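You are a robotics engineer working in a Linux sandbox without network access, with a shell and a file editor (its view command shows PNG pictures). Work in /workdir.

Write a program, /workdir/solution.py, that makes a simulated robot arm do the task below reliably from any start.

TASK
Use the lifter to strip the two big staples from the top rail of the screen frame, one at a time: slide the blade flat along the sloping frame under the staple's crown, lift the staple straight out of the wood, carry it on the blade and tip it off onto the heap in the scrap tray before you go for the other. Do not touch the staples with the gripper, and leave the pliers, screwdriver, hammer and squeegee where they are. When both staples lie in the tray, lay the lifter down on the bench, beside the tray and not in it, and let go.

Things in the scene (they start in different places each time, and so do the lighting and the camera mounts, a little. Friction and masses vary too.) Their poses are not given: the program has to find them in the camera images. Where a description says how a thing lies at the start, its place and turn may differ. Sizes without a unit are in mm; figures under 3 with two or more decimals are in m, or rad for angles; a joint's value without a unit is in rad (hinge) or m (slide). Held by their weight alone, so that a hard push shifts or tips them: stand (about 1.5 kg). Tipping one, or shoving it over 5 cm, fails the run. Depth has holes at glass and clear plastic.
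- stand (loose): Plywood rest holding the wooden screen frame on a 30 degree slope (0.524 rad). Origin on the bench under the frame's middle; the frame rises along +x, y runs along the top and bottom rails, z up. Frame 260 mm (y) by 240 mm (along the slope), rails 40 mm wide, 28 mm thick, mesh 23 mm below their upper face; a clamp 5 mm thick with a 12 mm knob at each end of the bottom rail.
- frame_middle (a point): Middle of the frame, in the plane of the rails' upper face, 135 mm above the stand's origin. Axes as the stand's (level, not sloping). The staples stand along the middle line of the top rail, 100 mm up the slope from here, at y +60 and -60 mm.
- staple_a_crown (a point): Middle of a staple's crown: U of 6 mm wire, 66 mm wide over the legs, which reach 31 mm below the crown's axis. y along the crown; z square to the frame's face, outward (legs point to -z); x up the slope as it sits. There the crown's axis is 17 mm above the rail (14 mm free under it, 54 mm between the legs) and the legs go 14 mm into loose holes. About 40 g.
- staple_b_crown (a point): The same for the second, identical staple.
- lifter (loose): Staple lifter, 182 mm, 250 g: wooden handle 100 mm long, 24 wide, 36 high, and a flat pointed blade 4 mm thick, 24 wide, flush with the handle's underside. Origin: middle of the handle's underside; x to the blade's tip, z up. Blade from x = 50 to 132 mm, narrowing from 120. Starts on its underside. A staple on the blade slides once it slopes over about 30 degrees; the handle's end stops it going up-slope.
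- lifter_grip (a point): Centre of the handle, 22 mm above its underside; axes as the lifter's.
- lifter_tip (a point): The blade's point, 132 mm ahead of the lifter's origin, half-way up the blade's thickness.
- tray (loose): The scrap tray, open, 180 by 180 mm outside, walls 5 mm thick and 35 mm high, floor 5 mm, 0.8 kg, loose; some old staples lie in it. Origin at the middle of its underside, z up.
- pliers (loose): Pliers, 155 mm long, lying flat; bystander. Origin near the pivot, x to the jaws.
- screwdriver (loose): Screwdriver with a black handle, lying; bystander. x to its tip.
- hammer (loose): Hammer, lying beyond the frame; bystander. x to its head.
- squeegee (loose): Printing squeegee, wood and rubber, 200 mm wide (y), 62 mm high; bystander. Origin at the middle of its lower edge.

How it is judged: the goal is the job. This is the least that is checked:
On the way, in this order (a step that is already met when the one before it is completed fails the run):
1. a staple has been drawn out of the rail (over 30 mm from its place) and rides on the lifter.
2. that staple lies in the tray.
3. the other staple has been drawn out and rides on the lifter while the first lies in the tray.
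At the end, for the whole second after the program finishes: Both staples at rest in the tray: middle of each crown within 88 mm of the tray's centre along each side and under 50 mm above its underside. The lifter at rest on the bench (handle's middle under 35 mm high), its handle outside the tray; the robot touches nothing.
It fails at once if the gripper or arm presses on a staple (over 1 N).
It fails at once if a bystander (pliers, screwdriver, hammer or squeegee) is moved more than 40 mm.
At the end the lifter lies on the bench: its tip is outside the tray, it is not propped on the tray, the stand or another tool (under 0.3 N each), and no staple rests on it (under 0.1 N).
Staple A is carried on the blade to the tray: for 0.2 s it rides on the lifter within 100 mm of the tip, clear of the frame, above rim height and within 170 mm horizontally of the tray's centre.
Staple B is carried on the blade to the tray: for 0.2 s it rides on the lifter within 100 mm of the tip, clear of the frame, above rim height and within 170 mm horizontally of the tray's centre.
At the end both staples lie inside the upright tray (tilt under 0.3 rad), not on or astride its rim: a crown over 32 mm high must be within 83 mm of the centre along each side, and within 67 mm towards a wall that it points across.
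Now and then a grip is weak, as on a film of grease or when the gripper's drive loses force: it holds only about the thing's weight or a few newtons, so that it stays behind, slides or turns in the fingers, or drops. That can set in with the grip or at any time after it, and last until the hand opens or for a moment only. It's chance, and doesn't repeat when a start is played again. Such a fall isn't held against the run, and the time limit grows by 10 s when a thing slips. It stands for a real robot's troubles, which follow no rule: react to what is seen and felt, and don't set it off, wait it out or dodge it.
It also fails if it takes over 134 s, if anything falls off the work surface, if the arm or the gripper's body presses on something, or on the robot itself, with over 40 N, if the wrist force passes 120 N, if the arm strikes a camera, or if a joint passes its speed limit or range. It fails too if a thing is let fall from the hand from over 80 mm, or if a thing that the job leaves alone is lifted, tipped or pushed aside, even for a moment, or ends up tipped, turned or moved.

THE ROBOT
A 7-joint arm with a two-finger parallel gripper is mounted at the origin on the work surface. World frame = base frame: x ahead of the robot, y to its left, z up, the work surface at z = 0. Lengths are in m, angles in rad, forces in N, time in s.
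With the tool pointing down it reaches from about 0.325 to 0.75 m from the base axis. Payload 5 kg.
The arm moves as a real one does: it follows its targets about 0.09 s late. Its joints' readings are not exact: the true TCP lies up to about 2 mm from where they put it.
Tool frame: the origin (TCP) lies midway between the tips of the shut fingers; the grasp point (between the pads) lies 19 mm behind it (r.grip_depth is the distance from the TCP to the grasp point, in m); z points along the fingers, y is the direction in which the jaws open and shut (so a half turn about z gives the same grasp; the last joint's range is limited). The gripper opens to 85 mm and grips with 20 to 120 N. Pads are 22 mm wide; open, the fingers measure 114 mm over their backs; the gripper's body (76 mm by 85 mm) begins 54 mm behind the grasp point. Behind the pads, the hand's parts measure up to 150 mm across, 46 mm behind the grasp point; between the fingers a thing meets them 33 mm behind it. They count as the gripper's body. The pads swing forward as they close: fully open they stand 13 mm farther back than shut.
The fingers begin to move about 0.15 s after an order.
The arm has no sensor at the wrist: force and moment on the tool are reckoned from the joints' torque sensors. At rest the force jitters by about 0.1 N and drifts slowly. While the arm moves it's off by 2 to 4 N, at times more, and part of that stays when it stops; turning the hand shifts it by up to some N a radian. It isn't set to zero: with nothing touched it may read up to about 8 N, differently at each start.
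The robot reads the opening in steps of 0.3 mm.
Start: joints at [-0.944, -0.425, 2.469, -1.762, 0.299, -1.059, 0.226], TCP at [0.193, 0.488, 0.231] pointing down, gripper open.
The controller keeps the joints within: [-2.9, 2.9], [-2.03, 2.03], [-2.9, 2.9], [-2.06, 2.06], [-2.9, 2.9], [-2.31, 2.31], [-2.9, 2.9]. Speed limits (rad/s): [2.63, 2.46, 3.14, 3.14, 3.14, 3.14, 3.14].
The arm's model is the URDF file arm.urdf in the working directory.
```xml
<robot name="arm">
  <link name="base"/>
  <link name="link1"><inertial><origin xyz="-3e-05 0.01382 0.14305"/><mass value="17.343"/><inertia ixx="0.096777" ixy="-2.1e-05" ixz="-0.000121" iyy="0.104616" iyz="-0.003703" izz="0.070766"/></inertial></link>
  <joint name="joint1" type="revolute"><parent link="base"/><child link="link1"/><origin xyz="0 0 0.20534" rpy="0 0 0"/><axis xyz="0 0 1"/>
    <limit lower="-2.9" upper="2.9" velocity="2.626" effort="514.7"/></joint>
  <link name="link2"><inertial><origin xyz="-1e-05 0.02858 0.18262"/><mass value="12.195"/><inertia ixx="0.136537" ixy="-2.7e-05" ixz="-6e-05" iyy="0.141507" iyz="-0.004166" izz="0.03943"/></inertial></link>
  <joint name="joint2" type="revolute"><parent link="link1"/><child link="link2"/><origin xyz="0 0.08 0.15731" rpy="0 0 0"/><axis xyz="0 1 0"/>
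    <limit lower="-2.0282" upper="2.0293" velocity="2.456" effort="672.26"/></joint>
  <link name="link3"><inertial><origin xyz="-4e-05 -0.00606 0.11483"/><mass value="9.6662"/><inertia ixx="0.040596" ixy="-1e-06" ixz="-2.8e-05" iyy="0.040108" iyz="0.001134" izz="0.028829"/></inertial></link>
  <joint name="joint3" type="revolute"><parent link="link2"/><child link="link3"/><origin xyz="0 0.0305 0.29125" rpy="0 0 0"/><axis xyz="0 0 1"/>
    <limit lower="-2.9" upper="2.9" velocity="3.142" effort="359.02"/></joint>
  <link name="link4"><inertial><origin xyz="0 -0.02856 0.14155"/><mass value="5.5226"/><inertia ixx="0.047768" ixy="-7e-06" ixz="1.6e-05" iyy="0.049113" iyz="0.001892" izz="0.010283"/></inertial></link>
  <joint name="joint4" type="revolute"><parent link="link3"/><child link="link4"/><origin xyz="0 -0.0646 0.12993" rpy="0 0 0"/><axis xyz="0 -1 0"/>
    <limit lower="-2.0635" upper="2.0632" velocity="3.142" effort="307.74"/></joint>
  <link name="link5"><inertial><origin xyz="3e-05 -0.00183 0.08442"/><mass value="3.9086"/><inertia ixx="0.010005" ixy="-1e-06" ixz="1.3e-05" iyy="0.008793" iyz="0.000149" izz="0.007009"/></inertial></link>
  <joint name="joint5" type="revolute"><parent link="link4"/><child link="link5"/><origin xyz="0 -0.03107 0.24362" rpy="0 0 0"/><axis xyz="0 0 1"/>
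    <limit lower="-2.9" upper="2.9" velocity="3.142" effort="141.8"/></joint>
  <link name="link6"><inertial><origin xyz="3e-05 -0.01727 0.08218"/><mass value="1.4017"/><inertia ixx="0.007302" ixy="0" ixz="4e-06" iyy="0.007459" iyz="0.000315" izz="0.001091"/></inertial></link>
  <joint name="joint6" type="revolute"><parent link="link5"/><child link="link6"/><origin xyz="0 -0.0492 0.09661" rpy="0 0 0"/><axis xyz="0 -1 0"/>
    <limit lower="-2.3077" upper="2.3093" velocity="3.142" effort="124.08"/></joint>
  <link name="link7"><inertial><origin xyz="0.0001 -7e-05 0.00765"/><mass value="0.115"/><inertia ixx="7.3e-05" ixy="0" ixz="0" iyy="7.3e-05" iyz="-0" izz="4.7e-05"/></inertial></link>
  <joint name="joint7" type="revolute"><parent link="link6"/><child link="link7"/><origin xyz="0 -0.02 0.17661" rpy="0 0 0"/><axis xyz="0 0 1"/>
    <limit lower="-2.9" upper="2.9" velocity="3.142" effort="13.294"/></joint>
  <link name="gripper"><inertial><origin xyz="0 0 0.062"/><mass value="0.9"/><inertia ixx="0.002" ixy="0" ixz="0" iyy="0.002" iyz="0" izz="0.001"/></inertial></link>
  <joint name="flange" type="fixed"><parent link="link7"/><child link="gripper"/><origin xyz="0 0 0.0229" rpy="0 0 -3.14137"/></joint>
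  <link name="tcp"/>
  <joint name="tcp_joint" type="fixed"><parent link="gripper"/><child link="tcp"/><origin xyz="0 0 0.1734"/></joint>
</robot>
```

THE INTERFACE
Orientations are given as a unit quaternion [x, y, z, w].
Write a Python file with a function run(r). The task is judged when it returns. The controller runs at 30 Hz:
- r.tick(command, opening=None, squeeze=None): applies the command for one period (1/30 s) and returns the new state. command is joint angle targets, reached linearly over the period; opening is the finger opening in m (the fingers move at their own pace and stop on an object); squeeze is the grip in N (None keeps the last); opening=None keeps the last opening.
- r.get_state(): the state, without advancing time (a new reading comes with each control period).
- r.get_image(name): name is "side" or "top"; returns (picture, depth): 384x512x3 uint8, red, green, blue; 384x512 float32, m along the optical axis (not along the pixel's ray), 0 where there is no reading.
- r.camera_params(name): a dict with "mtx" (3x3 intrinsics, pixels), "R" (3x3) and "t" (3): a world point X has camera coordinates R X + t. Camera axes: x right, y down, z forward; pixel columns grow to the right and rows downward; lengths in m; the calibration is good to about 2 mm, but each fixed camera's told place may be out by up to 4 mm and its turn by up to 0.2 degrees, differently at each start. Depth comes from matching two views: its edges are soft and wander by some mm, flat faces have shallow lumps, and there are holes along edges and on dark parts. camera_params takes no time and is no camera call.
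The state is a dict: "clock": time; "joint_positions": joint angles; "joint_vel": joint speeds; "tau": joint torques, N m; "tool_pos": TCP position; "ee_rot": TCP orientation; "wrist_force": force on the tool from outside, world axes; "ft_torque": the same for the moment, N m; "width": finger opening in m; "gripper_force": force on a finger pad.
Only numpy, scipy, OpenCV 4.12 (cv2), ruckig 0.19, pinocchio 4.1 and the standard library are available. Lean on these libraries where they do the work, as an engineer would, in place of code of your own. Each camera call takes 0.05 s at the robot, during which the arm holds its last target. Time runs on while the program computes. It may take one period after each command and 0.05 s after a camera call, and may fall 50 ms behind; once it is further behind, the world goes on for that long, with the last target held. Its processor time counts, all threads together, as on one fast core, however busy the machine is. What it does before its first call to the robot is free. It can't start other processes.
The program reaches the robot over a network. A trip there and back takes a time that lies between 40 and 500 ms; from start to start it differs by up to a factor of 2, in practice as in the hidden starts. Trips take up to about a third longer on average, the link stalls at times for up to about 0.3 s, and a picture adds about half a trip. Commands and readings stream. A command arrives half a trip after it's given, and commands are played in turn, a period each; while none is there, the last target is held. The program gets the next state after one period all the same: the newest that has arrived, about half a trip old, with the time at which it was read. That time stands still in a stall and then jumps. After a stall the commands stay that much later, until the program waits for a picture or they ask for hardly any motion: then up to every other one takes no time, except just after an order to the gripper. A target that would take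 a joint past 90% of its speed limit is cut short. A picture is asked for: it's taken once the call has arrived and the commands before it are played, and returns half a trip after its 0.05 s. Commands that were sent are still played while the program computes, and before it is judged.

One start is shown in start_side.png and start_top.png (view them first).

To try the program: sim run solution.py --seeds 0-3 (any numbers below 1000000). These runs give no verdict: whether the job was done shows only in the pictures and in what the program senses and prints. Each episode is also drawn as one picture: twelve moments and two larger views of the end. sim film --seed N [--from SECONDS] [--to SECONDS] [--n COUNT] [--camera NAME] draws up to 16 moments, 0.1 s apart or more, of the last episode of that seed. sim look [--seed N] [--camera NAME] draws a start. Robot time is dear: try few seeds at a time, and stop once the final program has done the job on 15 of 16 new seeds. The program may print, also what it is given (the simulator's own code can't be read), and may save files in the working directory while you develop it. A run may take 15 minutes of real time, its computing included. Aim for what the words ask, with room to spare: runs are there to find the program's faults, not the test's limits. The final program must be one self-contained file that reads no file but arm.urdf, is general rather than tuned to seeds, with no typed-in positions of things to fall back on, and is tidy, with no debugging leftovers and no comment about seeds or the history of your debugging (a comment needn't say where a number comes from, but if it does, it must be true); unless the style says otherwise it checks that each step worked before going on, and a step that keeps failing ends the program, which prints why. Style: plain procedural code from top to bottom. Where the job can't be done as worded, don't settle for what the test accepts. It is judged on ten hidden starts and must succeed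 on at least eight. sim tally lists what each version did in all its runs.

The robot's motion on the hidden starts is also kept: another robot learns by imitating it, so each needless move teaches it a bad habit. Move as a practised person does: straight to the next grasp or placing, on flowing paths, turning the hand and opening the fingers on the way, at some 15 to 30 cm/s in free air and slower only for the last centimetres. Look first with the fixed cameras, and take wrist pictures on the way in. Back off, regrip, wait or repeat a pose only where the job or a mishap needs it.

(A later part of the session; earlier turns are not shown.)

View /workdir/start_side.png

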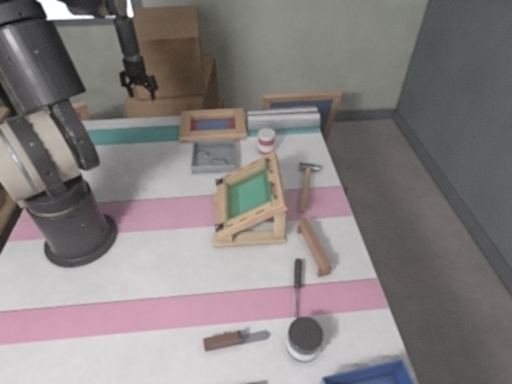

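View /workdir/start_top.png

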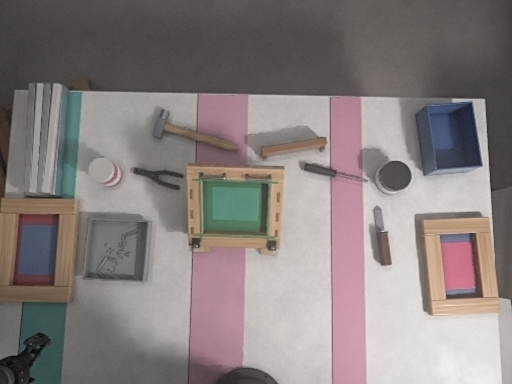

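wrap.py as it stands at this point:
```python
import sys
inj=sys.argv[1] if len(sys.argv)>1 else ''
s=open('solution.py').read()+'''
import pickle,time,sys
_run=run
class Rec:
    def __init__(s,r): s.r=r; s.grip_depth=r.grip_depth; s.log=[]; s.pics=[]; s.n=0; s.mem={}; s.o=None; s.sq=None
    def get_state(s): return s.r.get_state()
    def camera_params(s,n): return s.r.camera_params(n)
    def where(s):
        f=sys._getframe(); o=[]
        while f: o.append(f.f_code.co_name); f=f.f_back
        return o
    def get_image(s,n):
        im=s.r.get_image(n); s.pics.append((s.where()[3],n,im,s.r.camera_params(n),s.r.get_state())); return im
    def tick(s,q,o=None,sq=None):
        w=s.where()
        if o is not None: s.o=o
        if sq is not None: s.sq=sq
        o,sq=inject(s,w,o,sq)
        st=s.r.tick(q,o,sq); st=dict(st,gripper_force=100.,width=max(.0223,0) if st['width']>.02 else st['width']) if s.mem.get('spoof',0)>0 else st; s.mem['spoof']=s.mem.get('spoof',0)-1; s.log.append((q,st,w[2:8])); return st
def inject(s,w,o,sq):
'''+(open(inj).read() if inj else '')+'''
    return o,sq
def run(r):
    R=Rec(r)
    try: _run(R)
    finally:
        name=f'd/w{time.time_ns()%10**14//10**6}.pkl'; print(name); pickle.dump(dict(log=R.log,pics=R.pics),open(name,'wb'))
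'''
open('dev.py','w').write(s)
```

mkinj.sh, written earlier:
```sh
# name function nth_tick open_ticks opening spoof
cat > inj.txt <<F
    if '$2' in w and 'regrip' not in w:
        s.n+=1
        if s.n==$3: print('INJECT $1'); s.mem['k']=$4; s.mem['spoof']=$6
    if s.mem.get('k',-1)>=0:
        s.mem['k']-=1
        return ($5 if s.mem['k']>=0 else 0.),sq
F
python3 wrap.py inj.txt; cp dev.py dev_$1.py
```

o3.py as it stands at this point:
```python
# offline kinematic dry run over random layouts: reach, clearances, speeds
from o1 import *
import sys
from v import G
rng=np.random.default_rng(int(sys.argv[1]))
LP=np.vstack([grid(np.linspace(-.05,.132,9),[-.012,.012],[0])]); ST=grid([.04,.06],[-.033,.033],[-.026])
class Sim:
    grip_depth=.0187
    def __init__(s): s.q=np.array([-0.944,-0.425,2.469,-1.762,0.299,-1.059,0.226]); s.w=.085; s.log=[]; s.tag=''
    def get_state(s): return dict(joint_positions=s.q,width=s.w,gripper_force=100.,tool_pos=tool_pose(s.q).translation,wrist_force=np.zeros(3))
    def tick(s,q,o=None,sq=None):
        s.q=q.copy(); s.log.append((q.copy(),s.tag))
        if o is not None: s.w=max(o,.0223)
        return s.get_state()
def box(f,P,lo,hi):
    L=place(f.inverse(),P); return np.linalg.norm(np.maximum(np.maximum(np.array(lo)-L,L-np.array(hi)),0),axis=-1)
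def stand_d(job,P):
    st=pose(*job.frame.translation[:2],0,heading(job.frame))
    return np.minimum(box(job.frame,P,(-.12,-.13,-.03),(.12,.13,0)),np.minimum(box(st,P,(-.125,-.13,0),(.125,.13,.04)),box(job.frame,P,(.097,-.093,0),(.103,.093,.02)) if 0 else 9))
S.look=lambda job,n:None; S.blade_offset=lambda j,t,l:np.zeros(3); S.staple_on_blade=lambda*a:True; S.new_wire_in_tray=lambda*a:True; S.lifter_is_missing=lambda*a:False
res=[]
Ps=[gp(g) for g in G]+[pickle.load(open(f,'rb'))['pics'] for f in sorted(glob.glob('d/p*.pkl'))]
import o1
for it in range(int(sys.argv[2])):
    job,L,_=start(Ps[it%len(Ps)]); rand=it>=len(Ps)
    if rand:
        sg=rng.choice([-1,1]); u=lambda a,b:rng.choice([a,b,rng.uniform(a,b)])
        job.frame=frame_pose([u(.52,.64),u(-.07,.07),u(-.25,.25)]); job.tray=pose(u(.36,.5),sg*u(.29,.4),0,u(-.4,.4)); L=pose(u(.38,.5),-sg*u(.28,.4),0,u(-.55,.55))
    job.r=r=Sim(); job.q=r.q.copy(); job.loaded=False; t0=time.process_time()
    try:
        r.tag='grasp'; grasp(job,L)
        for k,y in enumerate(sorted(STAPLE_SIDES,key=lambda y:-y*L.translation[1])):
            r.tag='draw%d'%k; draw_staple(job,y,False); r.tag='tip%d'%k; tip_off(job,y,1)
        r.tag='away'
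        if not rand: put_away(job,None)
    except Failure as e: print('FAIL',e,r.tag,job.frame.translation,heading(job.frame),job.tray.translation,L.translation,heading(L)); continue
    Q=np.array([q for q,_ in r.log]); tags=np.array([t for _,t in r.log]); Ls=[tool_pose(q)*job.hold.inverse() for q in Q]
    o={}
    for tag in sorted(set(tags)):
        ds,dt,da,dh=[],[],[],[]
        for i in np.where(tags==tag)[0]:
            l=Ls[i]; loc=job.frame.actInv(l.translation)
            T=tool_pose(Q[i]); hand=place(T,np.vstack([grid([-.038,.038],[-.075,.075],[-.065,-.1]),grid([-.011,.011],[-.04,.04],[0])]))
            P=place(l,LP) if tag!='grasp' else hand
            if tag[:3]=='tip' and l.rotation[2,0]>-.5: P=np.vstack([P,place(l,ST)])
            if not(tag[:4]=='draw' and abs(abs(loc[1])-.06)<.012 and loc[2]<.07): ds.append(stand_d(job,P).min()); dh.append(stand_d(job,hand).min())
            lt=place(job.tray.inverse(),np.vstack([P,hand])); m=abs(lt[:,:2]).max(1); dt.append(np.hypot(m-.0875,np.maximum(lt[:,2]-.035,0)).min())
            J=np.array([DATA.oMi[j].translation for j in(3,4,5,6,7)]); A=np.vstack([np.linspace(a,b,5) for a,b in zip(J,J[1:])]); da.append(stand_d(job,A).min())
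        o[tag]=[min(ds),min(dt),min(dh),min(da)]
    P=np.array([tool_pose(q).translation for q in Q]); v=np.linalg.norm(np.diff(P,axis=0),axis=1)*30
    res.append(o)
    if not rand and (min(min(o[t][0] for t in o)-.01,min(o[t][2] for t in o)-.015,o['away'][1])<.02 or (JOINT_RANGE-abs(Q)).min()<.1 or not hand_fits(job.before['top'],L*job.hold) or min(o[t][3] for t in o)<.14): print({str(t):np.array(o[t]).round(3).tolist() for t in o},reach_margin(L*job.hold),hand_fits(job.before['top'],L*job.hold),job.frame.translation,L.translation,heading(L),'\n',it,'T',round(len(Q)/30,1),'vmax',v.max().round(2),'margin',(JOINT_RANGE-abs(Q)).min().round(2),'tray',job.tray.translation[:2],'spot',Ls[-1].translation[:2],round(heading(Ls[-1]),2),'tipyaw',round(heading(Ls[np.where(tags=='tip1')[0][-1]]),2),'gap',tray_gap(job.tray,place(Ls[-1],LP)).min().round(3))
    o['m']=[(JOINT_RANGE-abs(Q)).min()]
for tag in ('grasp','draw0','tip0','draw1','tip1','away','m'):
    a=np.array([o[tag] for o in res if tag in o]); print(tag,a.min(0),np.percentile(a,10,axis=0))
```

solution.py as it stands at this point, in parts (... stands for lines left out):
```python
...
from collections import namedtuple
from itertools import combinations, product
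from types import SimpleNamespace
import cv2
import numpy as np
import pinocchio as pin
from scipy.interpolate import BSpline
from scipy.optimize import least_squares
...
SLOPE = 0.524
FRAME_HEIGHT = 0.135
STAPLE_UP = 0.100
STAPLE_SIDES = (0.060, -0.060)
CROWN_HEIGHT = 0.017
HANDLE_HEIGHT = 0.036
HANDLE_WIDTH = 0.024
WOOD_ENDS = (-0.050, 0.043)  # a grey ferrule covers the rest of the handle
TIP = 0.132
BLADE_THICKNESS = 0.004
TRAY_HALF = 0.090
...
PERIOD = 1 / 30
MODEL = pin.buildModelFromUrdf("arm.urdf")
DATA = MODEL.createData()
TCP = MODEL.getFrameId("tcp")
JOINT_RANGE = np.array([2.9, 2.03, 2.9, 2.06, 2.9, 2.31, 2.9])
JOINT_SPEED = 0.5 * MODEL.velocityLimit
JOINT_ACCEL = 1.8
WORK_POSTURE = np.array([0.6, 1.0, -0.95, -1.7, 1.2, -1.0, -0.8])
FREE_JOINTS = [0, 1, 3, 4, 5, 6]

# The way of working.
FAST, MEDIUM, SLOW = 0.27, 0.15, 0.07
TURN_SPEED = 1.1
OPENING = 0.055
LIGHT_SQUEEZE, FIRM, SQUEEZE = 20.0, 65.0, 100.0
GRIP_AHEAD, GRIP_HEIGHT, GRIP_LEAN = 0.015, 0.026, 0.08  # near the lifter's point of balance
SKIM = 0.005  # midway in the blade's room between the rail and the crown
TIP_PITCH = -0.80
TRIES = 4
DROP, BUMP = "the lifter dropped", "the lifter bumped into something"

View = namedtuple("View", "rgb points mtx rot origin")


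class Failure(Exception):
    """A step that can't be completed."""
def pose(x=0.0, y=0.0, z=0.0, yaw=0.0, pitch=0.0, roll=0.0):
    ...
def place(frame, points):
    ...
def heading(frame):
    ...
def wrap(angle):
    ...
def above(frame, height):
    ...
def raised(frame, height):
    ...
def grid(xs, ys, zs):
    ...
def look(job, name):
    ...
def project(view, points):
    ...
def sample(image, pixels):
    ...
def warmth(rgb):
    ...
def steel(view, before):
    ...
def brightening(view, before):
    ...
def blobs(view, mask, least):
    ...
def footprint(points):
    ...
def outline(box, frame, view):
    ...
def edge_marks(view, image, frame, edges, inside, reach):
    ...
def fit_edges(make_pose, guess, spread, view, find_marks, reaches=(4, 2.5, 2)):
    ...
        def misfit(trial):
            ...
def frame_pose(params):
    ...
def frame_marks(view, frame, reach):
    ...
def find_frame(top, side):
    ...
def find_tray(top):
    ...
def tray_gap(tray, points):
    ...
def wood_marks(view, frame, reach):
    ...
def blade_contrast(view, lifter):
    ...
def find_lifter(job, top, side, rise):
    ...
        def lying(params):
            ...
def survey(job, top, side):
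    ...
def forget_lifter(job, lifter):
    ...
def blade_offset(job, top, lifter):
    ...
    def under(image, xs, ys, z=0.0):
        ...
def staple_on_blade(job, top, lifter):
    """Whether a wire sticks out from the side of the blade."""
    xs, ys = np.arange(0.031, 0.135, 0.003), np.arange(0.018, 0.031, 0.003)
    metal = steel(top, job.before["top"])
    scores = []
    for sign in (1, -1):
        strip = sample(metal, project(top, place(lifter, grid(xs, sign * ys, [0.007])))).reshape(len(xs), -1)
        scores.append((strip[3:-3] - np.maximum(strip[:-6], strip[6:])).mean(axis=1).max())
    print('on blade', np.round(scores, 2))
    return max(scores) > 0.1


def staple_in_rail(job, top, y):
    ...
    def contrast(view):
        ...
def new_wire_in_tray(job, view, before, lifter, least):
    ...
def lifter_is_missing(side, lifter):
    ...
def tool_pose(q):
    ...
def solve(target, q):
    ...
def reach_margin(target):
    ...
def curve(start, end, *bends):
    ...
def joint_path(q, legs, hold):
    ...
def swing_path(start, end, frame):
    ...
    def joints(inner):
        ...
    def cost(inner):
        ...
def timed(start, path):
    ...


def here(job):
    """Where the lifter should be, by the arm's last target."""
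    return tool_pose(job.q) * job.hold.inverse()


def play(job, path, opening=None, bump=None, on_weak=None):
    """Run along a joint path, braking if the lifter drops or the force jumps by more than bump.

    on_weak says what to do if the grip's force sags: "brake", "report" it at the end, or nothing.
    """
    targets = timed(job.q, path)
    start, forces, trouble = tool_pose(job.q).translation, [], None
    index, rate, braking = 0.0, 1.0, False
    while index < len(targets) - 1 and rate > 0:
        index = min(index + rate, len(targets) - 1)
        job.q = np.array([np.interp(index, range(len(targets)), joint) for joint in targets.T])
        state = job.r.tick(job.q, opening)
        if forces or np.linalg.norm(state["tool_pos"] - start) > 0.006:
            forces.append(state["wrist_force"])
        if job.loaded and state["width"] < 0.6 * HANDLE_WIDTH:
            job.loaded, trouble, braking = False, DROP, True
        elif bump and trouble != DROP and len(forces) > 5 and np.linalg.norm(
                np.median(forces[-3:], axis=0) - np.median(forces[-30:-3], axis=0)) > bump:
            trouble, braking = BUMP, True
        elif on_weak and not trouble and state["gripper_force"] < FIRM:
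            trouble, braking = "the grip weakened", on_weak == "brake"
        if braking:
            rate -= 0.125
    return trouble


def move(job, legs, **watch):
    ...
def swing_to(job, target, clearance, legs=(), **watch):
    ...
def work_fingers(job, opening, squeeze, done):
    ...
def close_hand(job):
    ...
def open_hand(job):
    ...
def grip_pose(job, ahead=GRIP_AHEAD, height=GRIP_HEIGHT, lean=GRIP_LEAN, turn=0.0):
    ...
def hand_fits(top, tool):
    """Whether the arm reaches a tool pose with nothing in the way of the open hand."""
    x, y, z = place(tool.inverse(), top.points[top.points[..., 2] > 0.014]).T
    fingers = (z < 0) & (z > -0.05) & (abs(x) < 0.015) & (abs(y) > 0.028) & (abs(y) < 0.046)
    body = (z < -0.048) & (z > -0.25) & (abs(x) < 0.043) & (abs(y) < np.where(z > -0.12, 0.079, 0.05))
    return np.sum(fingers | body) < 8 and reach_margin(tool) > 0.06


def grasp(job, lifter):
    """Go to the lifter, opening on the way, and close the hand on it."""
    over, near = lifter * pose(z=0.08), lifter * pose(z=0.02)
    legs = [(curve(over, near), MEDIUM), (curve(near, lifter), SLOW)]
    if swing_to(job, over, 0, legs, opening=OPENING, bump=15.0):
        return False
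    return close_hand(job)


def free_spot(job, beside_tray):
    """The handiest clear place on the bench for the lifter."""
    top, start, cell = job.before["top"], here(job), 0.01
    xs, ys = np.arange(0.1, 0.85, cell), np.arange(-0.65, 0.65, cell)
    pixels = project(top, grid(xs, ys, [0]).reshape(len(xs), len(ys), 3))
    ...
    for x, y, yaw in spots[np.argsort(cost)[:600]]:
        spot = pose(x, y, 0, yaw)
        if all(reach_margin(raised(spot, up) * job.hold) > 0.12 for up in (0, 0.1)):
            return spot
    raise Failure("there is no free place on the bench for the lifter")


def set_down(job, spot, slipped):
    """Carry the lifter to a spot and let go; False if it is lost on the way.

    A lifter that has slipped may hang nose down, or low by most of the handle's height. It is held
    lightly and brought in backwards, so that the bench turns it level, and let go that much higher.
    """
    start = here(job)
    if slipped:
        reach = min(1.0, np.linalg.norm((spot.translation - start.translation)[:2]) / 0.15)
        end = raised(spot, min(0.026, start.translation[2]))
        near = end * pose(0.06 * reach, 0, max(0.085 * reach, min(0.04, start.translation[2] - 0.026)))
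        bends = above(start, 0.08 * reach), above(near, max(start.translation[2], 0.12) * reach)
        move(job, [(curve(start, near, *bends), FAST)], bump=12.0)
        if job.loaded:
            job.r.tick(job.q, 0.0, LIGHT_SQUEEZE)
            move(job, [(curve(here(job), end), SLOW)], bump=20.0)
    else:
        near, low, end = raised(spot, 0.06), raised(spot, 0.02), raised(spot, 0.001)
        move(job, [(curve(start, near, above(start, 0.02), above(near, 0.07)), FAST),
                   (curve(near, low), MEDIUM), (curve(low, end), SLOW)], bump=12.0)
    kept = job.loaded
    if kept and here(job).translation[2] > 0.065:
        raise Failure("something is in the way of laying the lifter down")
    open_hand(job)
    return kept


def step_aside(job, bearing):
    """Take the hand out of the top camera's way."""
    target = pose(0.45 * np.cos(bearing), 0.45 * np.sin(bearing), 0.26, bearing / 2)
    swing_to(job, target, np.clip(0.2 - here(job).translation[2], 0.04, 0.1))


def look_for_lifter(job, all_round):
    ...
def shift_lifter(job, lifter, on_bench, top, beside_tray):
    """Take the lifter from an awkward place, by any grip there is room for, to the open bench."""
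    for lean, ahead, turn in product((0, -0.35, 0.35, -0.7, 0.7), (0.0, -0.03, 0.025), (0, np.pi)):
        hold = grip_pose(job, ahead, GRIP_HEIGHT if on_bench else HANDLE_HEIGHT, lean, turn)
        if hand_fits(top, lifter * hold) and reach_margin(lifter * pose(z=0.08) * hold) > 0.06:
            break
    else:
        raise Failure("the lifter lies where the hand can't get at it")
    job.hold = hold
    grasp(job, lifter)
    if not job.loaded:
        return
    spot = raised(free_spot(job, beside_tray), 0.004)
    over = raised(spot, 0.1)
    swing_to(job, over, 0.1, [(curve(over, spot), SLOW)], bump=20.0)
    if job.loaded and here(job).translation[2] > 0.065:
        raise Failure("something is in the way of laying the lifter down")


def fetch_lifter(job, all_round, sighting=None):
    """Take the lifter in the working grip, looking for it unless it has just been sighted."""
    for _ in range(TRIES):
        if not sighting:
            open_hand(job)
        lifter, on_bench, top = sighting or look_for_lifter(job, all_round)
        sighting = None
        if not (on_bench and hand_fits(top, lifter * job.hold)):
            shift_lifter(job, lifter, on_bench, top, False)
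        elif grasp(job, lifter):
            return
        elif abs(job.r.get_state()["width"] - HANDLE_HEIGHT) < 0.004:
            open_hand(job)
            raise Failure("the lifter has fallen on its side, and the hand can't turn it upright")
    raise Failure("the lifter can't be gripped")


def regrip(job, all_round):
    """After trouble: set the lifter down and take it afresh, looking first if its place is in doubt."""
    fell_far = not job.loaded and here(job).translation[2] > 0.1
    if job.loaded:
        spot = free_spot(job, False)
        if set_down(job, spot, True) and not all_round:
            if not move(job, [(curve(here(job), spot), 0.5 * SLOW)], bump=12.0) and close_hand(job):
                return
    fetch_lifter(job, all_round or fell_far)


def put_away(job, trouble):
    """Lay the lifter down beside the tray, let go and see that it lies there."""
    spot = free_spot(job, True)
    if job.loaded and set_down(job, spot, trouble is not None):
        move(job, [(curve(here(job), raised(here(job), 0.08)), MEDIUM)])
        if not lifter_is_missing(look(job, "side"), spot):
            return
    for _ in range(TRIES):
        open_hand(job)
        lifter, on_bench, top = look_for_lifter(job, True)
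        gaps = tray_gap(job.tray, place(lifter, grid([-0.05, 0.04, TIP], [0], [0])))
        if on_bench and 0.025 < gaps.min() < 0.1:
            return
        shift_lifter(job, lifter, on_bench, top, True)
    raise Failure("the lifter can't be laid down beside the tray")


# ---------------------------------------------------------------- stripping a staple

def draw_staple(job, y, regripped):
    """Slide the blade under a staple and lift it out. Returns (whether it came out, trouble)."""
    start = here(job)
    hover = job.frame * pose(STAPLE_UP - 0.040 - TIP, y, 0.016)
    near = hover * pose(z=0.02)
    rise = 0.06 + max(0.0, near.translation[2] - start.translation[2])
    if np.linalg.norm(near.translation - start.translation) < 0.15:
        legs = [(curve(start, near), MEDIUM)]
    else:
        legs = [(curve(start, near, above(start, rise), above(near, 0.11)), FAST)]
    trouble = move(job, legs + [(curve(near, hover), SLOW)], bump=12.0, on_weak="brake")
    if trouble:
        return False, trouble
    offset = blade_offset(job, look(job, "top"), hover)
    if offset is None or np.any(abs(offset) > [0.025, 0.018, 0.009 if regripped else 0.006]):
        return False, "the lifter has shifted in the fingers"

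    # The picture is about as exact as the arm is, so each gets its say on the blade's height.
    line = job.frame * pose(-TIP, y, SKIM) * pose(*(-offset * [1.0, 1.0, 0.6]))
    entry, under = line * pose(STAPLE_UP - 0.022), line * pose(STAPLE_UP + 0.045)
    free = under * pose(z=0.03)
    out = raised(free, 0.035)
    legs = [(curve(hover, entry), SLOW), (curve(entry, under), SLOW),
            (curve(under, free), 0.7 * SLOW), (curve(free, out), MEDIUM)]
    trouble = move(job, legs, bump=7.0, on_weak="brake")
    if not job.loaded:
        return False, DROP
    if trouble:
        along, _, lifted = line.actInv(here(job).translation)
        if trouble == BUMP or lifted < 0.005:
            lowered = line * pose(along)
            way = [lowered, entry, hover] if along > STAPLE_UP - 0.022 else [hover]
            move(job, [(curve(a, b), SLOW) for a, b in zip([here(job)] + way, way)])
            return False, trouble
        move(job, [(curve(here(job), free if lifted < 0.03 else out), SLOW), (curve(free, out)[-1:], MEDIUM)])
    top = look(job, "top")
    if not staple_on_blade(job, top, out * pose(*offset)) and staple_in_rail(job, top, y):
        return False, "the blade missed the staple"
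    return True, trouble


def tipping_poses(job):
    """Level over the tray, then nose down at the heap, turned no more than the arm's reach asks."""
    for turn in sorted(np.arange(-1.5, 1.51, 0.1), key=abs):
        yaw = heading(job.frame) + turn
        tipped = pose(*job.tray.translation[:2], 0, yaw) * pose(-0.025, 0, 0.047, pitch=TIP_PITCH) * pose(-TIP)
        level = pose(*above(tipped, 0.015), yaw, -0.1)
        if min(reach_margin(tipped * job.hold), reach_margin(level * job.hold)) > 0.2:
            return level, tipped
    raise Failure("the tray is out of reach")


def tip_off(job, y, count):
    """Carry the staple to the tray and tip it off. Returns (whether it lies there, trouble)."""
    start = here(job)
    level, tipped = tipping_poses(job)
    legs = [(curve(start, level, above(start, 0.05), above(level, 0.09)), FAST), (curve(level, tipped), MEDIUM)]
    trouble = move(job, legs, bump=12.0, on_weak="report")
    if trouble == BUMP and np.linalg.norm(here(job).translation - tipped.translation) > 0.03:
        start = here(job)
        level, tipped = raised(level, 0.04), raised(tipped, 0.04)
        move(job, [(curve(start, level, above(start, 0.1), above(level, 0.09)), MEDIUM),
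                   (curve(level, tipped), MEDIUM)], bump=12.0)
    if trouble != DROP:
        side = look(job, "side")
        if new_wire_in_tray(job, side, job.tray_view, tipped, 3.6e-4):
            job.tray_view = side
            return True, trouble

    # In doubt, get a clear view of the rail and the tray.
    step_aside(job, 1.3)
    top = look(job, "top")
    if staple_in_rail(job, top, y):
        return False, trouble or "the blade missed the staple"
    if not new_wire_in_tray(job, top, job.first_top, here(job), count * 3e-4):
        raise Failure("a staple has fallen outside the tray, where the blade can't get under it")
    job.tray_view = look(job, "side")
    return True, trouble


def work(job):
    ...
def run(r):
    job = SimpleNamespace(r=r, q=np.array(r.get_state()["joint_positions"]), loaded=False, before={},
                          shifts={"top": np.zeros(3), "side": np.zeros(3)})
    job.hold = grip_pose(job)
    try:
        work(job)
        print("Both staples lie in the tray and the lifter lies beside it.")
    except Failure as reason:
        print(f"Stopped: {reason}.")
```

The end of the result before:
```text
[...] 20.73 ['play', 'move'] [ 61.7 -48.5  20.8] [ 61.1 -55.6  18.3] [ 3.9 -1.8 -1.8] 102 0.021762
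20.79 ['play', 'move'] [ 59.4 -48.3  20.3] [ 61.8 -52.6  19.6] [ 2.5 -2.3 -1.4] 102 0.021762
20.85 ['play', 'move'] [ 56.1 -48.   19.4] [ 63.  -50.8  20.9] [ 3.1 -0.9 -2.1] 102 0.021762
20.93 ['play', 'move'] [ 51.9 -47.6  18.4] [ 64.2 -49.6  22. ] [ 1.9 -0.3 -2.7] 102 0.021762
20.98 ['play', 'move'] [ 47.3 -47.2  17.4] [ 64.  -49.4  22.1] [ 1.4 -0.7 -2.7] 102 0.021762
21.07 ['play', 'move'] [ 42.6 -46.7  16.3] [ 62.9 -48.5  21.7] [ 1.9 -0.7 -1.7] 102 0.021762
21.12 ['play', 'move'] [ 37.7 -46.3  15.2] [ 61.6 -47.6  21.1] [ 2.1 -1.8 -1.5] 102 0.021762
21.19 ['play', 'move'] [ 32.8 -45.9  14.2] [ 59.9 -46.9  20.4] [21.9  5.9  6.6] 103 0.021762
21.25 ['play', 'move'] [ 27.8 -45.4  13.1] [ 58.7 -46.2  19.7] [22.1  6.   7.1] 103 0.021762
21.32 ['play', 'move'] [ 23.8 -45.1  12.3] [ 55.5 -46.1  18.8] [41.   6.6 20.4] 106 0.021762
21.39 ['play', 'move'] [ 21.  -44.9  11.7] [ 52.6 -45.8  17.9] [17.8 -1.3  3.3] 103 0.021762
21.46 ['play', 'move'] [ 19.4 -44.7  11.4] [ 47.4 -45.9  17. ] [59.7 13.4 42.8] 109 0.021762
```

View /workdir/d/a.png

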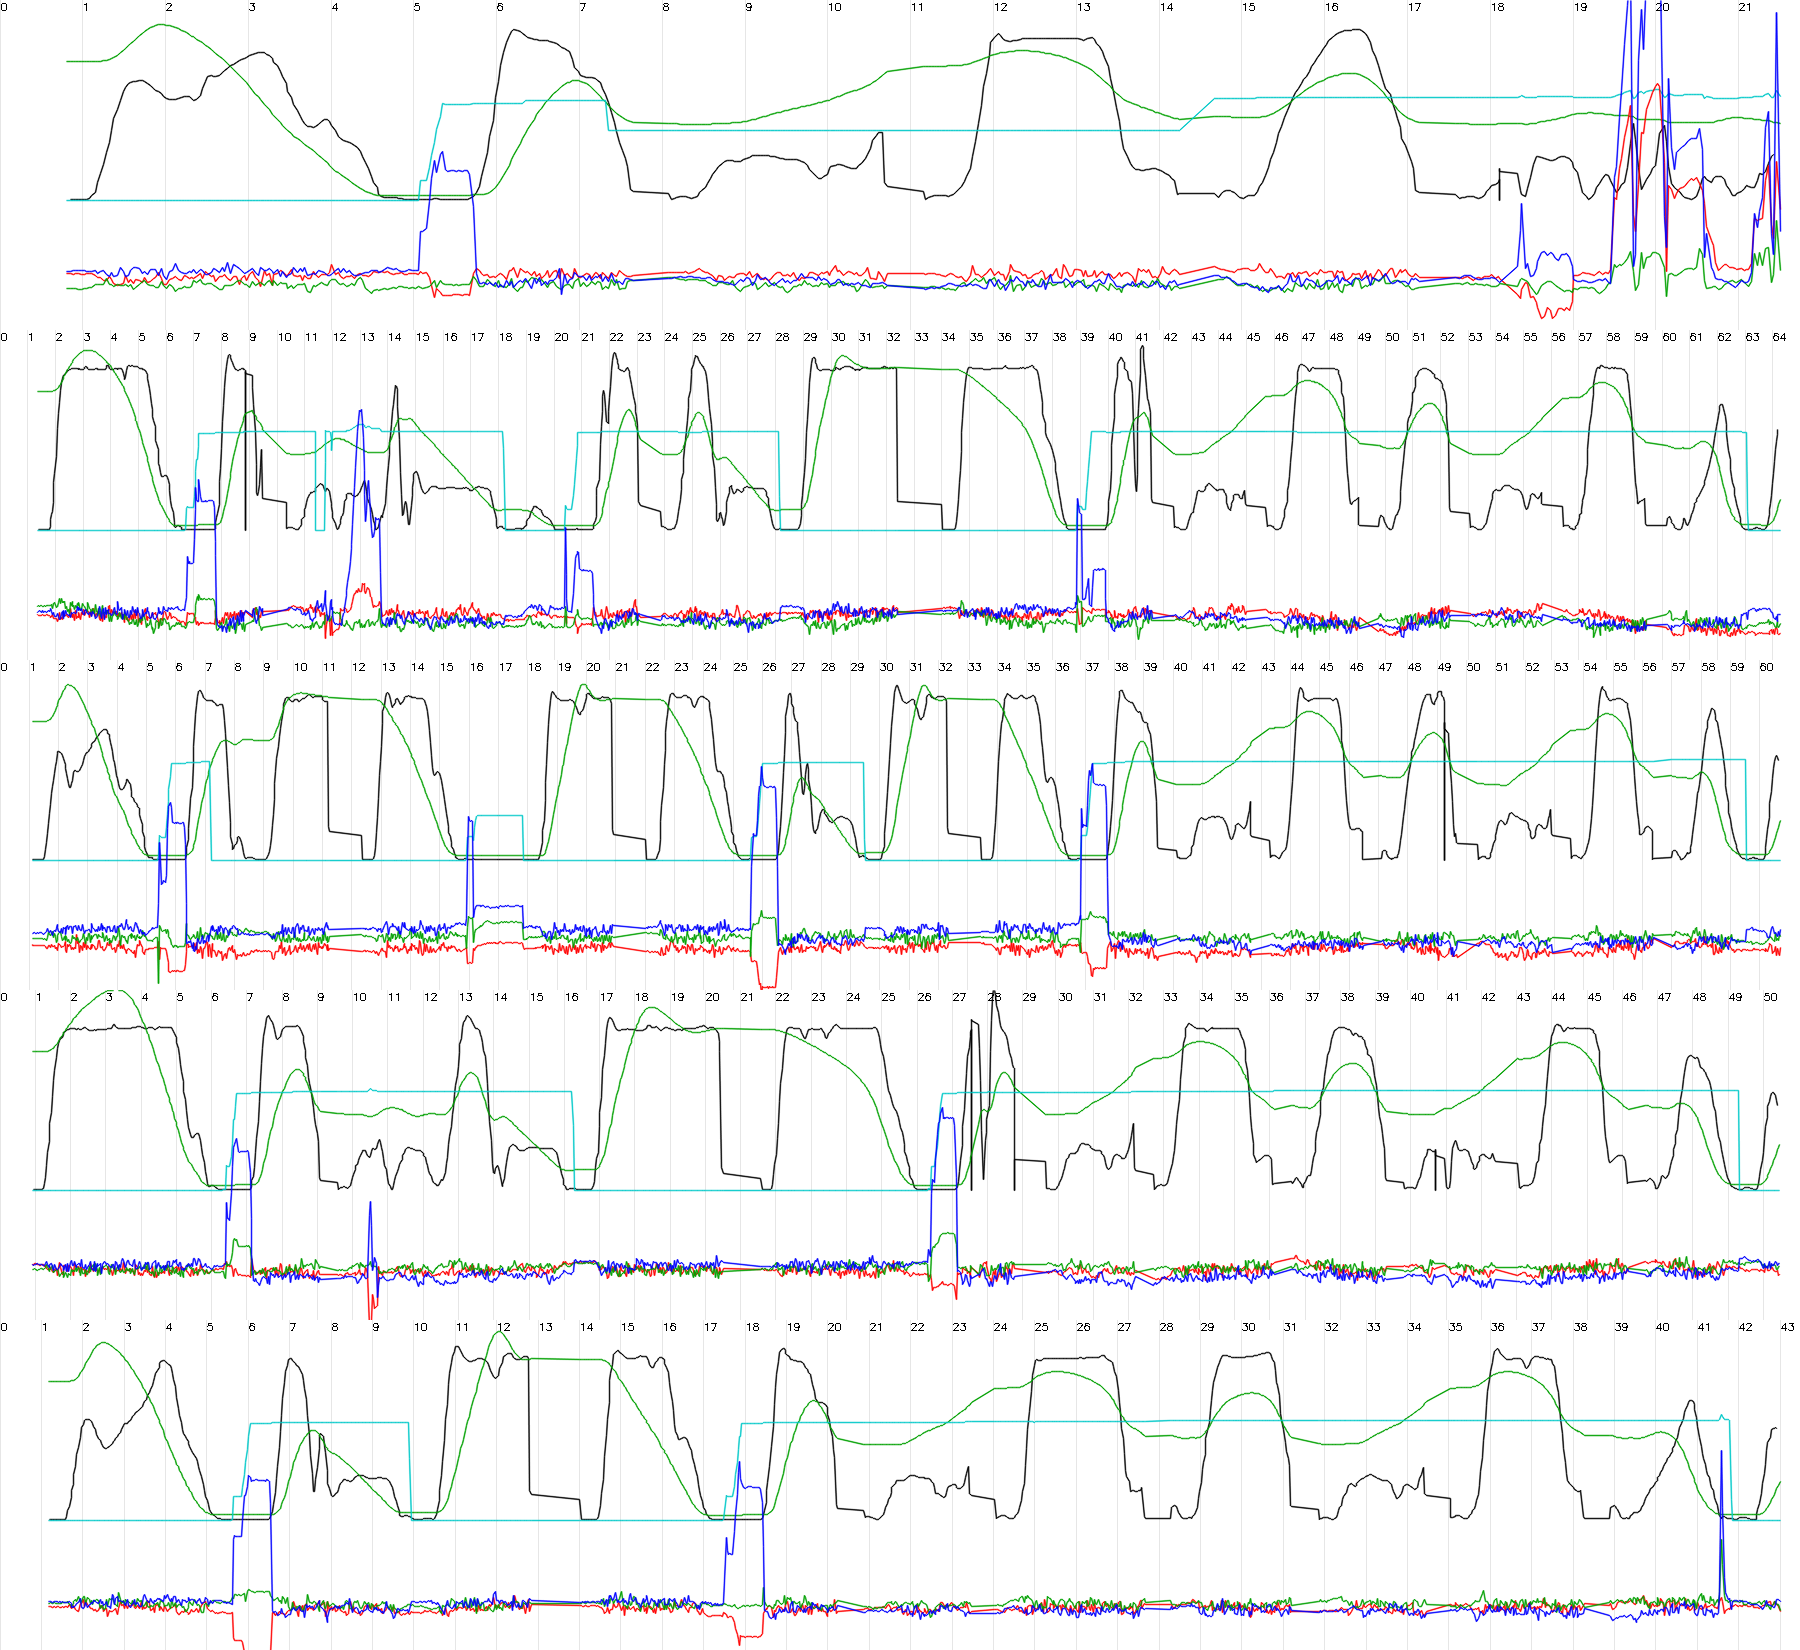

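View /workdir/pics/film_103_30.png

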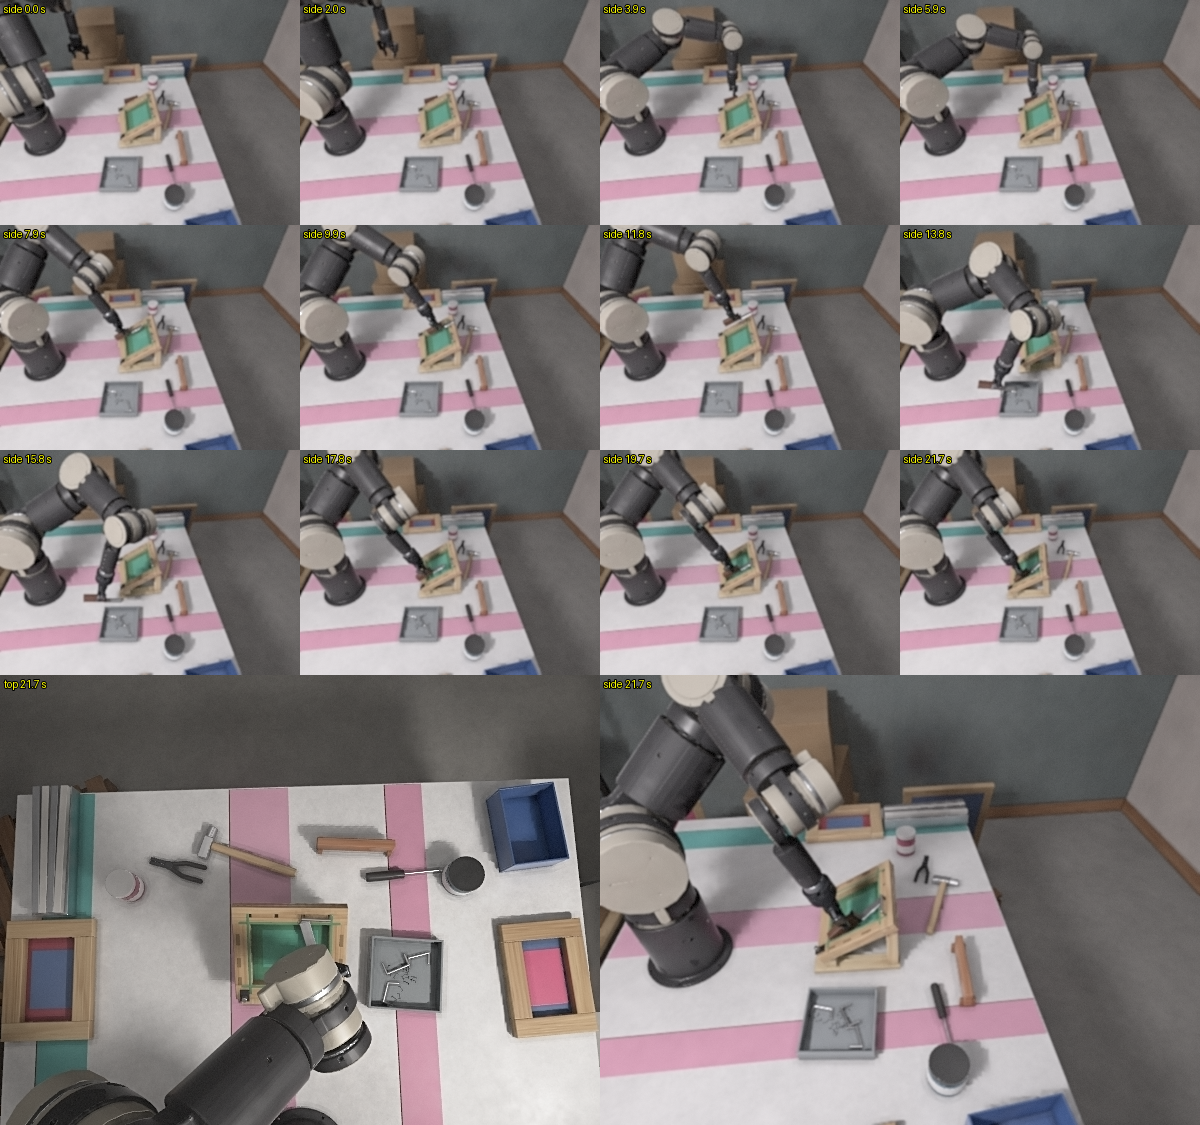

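```bash
cd /workdir; python3 - <<'E'
s=open('solution.py').read()
def rep(a,b):
    global s
    assert a in s,a
    s=s.replace(a,b)
rep('''        elif bump and trouble != DROP and len(forces) > 5 and np.linalg.norm(
                np.median(forces[-3:], axis=0) - np.median(forces[-30:-3], axis=0)) > bump:
''','''        elif bump and trouble != DROP and force_jump(forces) > bump:
''')
rep('forces.append(state["wrist_force"])','forces.append(np.subtract(state["wrist_force"], job.idle_force))')
rep('''def play(job''','''def force_jump(forces):
    """How far the latest forces have grown away from those of the last second."""
    if len(forces) < 6:
        return 0.0
    now, before = np.median(forces[-3:], axis=0), np.median(forces[-30:-3], axis=0)
    return np.linalg.norm(now - before) if np.linalg.norm(now) > np.linalg.norm(before) else 0.0


def play(job''')
rep('''    job = SimpleNamespace(r=r, q=np.array(r.get_state()["joint_positions"]), loaded=False, before={},
                          shifts={"top": np.zeros(3), "side": np.zeros(3)})''','''    state = r.get_state()
    job = SimpleNamespace(r=r, q=np.array(state["joint_positions"]), idle_force=state["wrist_force"],
                          loaded=False, before={}, shifts={"top": np.zeros(3), "side": np.zeros(3)})''')
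rep('''        return False
    return close_hand(job)
''','''        return False
    if close_hand(job):
        return True
    if not job.loaded and job.r.get_state()["width"] > 0.6 * HANDLE_WIDTH:
        print("The grip is weak.")
        open_hand(job)
        return close_hand(job)
    return False
''')
i=s.index('def set_down'); j=s.index('def step_aside')
s=s[:i]+'''def let_go(job):
    """Open the hand at the end of a set-down; False if the lifter was lost on the way."""
    kept = job.loaded
    if kept and here(job).translation[2] > 0.065:
        raise Failure("something is in the way of laying the lifter down")
    open_hand(job)
    return kept


def set_down(job, spot):
    """Carry the lifter to a spot and let go."""
    start = here(job)
    near, low, end = raised(spot, 0.06), raised(spot, 0.02), raised(spot, 0.003)
    move(job, [(curve(start, near, above(start, 0.02), above(near, 0.07)), FAST),
               (curve(near, low), MEDIUM), (curve(low, end), 0.7 * SLOW)], bump=12.0)
    return let_go(job)


def set_down_slipped(job, spot):
    """Set down a lifter that may hang nose down, or low by most of the handle's height.

    It is held lightly and brought in backwards, so that the bench turns it level, and let go
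    as high as it may hang low.
    """
    start = here(job)
    height = start.translation[2]
    far = min(1.0, np.linalg.norm((spot.translation - start.translation)[:2]) / 0.15)
    end = raised(spot, min(0.026, height))
    near = end * pose(0.06 * far, 0, max(0.085 * far, min(0.04, height - 0.026)))
    clear = raised(start, 0.05 * far)
    bends = above(clear, 0.05 * far), above(near, max(height, 0.12) * far)
    if not move(job, [(curve(start, clear), MEDIUM), (curve(clear, near, *bends), FAST)]):
        job.r.tick(job.q, 0.0, LIGHT_SQUEEZE)
        move(job, [(curve(near, end), SLOW)], bump=25.0)
    return let_go(job)


'''+s[j:]
rep("set_down(job, spot, True)","set_down_slipped(job, spot)")
rep('''    spot = free_spot(job, True)
    if job.loaded and set_down(job, spot, trouble is not None):''','''    spot = free_spot(job, True)
    if job.loaded and (set_down_slipped if trouble else set_down)(job, spot):''')
rep('''    """Take the lifter from an awkward place, by any grip there is room for, to the open bench."""''','''    """Take the lifter from an awkward place, by any grip there is room for, to the open bench.

    Returns where it then lies, if that is certain.
    """''')
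rep('''    grasp(job, lifter)
    if not job.loaded:
        return
    spot = raised(free_spot(job, beside_tray), 0.004)
    over = raised(spot, 0.1)
    swing_to(job, over, 0.1, [(curve(over, spot), SLOW)], bump=20.0)
    if job.loaded and here(job).translation[2] > 0.065:
        raise Failure("something is in the way of laying the lifter down")
''','''    upright = grasp(job, lifter)
    if not job.loaded:
        return None
    spot = free_spot(job, beside_tray)
    over, low, end = raised(spot, 0.1), raised(spot, 0.035), raised(spot, 0.004 if on_bench else 0.012)
    swing_to(job, over, 0.1, [(curve(over, low), MEDIUM), (curve(low, end), 0.7 * SLOW)], bump=20.0)
    return spot if let_go(job) and upright and on_bench else None
''')
rep('''            shift_lifter(job, lifter, on_bench, top, False)
''','''            spot = shift_lifter(job, lifter, on_bench, top, False)
            sighting = None if spot is None else (spot, True, job.before["top"])
''')
rep('''        sighting = None
        if not (on_bench''','''        sighting, job.hold = None, grip_pose(job)
        if not (on_bench''')
i=s.index('def draw_staple'); j=s.index('def tipping_poses')
s=s[:i]+'''def blade_pose(job, along, y, height, dip=BLADE_DIP):
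    """The lifter's pose with its tip at a place over the frame."""
    return job.frame * pose(along, y, height, pitch=-dip) * pose(-TIP)


def back_out(job):
    """Draw the blade back from under the crown, raising the handle clear of the bottom rail."""
    along, y, height = job.frame.actInv(place(here(job), [TIP, 0, 0]))
    height = min(height, SKIM + 0.002) if along > STAPLE_UP - 0.01 else height
    way = [here(job), blade_pose(job, along, y, height)]
    way += [blade_pose(job, min(along, limit), y, height + up, 0.2)
            for limit, up in ((STAPLE_UP + 0.015, 0), (STAPLE_UP - 0.025, 0), (STAPLE_UP - 0.035, 0.03))]
    move(job, [(curve(a, b), SLOW) for a, b in zip(way, way[1:])])


def draw_staple(job, y, regripped):
    """Slide the blade under a staple and lift it out. Returns (whether it came out, trouble)."""
    start = here(job)
    hover = blade_pose(job, STAPLE_UP - 0.040, y, 0.015)
    near = hover * pose(z=0.02)
    rise = 0.06 + max(0.0, near.translation[2] - start.translation[2])
    legs = [(curve(start, near, above(start, rise), above(near, 0.11)), FAST), (curve(near, hover), SLOW)]
    trouble = move(job, legs, bump=12.0, on_weak="brake")
    if trouble:
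        return False, trouble
    offset = blade_offset(job, look(job, "top"), hover)
    if offset is None or np.any(abs(offset) > [0.025, 0.018, 0.009 if regripped else 0.0065]):
        return False, "the lifter has shifted in the fingers"

    # The picture is about as exact as the arm is, so each gets its say on the blade's height.
    amend = pose(*(-offset * [1.0, 1.0, 0.6]))
    entry, under, free = [blade_pose(job, STAPLE_UP + past, y, SKIM + lift) * amend
                          for past, lift in ((-0.022, 0), (0.045, 0), (0.045, 0.03))]
    out = raised(free, 0.035)
    legs = [(curve(hover, entry), SLOW), (curve(entry, under), SLOW),
            (curve(under, free), 0.7 * SLOW), (curve(free, out), MEDIUM)]
    trouble = move(job, legs, bump=8.0, on_weak="brake")
    if trouble and job.loaded:
        along, _, lifted = under.actInv(here(job).translation)
        if along < -0.008 or lifted < 0.005 or (trouble == BUMP and lifted < 0.015):
            back_out(job)
            return False, trouble
        via = free if lifted < 0.03 else out
        move(job, [(curve(here(job), via), 0.7 * SLOW), (curve(via, out), MEDIUM)])
    if not job.loaded:
        return False, DROP
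    top = look(job, "top")
    if not staple_on_blade(job, top, out * pose(*offset)) and staple_in_rail(job, top, y):
        return False, MISS
    return True, trouble


'''+s[j:]
rep('trouble or "the blade missed the staple"','trouble or MISS')
rep('''DROP, BUMP = "the lifter dropped", "the lifter bumped into something"''','''DROP, BUMP, MISS = "the lifter dropped", "the lifter bumped into something", "the blade missed the staple"''')
rep("SKIM = 0.005  # midway in the blade's room between the rail and the crown\n","SKIM = 0.0046  # midway in the blade's room between the rail and the crown\nBLADE_DIP = 0.03  # keeps the handle's end off the bottom rail\n")
rep("max(scores) > 0.1","max(scores) > 0.09")
open('solution.py','w').write(s)
E
sed -i 's/job.loaded=False;/job.loaded=False; job.idle_force=np.zeros(3);/' o3.py; python3 o3.py 0 71 | grep -E "^(FAIL|grasp|draw|tip|away|m )"
sh mkinj.sh b draw_staple 88 8 .034 0; sh mkinj.sh c draw_staple 30 2 .0245 30; sh mkinj.sh e draw_staple 62 25 .06 0; sh mkinj.sh f tip_off 20 2 .0243 0
python3 wrap.py; sed 's/SKIM + lift) \* amend/SKIM + lift + (0 if regripped or y>0 else .008)) * amend/' dev.py > dev_h.py
rm d/log_?; (for x in "b 29" "c 30" "e 34" "f 35" "h 36"; do set -- $x; sim run dev_$1.py --seeds $2-$2 > d/log_$1 2>&1 ; done; sim run dev.py --seeds 63-63 > d/log_z); cat d/log_? | sed -E 's/(\.[0-9]{3})[0-9]+/\1/g' | grep -v trayfit
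```

```text
grasp [0.    0.2   0.    0.096] [0.06  0.219 0.06  0.169]
draw0 [0.007 0.198 0.    0.096] [0.054 0.216 0.055 0.169]
tip0 [0.041 0.053 0.075 0.144] [0.041 0.053 0.075 0.174]
draw1 [0.052 0.053 0.064 0.144] [0.055 0.053 0.067 0.174]
tip1 [0.041 0.053 0.075 0.144] [0.041 0.053 0.075 0.174]
away [0.035 0.011 0.084 0.144] [0.068 0.02  0.114 0.174]
m [0.113] [0.118]
seed 29: ran (71.55 s, 0.41 s of it while the program computed)
  peaks (forces smoothed over 0.04 s; joint_speed as a share of its limit): {'wrist_N': 31.47, 'joint_speed': 0.39}
  printed:
    blade [-3.   -2.81 -4.97  0.79 34.  ]
    INJECT b
    Staple 1: the grip weakened.
    The grip is weak.
    The grip is weak.
    blade [-2.   -0.93 -3.22  0.79 34.  ]
    on blade [0.57 0.49]
    tray 0.374 0.028
    blade [-5.    1.82 -0.05  0.72 34.  ]
    on blade [0.12 0.39]
    tray 0.135 0.022
    Both staples lie in the tray and the lifter lies beside it.
    d/w16657269.pkl
seed 29 drawn, picture: /workdir/pics/film_109_29.png
1 run
seed 30: ran (29.91 s, 0.16 s of it while the program computed)
  peaks (forces smoothed over 0.04 s; joint_speed as a share of its limit): {'wrist_N': 101.2, 'joint_speed': 0.51}
  printed:
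    INJECT c
    blade [-4.    0.49 -3.58  0.72 34.  ]
    on blade [0.11 0.26]
    tray 0.112 0.013
    blade [-6.   -0.86 -6.28  0.71 33.  ]
    on blade [0.16 0.52]
    tray 0.246 0.014
    Both staples lie in the tray and the lifter lies beside it.
    d/w16690593.pkl
seed 30 drawn, picture: /workdir/pics/film_110_30.png
1 run
seed 34: ran (78.71 s, 0.39 s of it while the program computed)
  peaks (forces smoothed over 0.04 s; joint_speed as a share of its limit): {'wrist_N': 41.73, 'joint_speed': 0.49}
  printed:
    The grip is weak.
    INJECT e
    Staple 1: the grip weakened.
    Staple 1: the grip weakened.
    blade [-3.   -3.92 -2.4   0.63 34.  ]
    on blade [0.37 0.34]
    tray 0.043 0.019
    rail 0.022 0.058
    tray 0.145 0.032
    blade [-5.   -1.78 -1.72  0.68 34.  ]
    on blade [0.17 0.41]
    tray 0.045 0.020
    rail 0.019 0.052
    tray 0.157 0.032
    Both staples lie in the tray and the lifter lies beside it.
    d/w16773056.pkl
seed 34 drawn, picture: /workdir/pics/film_111_34.png
1 run
seed 35: ran (38.97 s, 0.17 s of it while the program computed)
  peaks (forces smoothed over 0.04 s; joint_speed as a share of its limit): {'wrist_N': 34.52, 'joint_speed': 0.49}
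  printed:
    blade [-1.   -2.83  0.5   0.65 31.  ]
    on blade [0.12 0.33]
    INJECT f
    tray 0.133 0.017
    Staple 1: the grip weakened.
    blade [-7.    1.03  0.32  0.68 29.  ]
    on blade [0.13 0.26]
    tray 0.065 0.016
    Both staples lie in the tray and the lifter lies beside it.
    d/w16813581.pkl
seed 35 drawn, picture: /workdir/pics/film_112_35.png
1 run
seed 36: ran (32.41 s, 0.16 s of it while the program computed)
  peaks (forces smoothed over 0.04 s; joint_speed as a share of its limit): {'wrist_N': 27.07, 'joint_speed': 0.5}
  printed:
    blade [ 1.   -1.5   0.71  0.71 34.  ]
    on blade [0.31 0.32]
    tray 0.126 0.013
    blade [ 1.   -4.01  0.14  0.71 34.  ]
    on blade [0.07 0.43]
    tray 0.082 0.011
    Both staples lie in the tray and the lifter lies beside it.
    d/w16847503.pkl
seed 36 drawn, picture: /workdir/pics/film_113_36.png
1 run
seed 63: ran (40.03 s, 0.18 s of it while the program computed)
  peaks (forces smoothed over 0.04 s; joint_speed as a share of its limit): {'wrist_N': 32.97, 'joint_speed': 0.5}
  printed:
    blade [ 0.   -0.38  0.7   0.66 34.  ]
    on blade [0.35 0.37]
    tray 0.297 0.016
    blade [-1.   -3.63 -0.48  0.62 34.  ]
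    on blade [0.35 0.36]
    tray 0.207 0.015
    Both staples lie in the tray and the lifter lies beside it.
    d/w16890614.pkl
seed 63 drawn, picture: /workdir/pics/film_114_63.png
1 run
```

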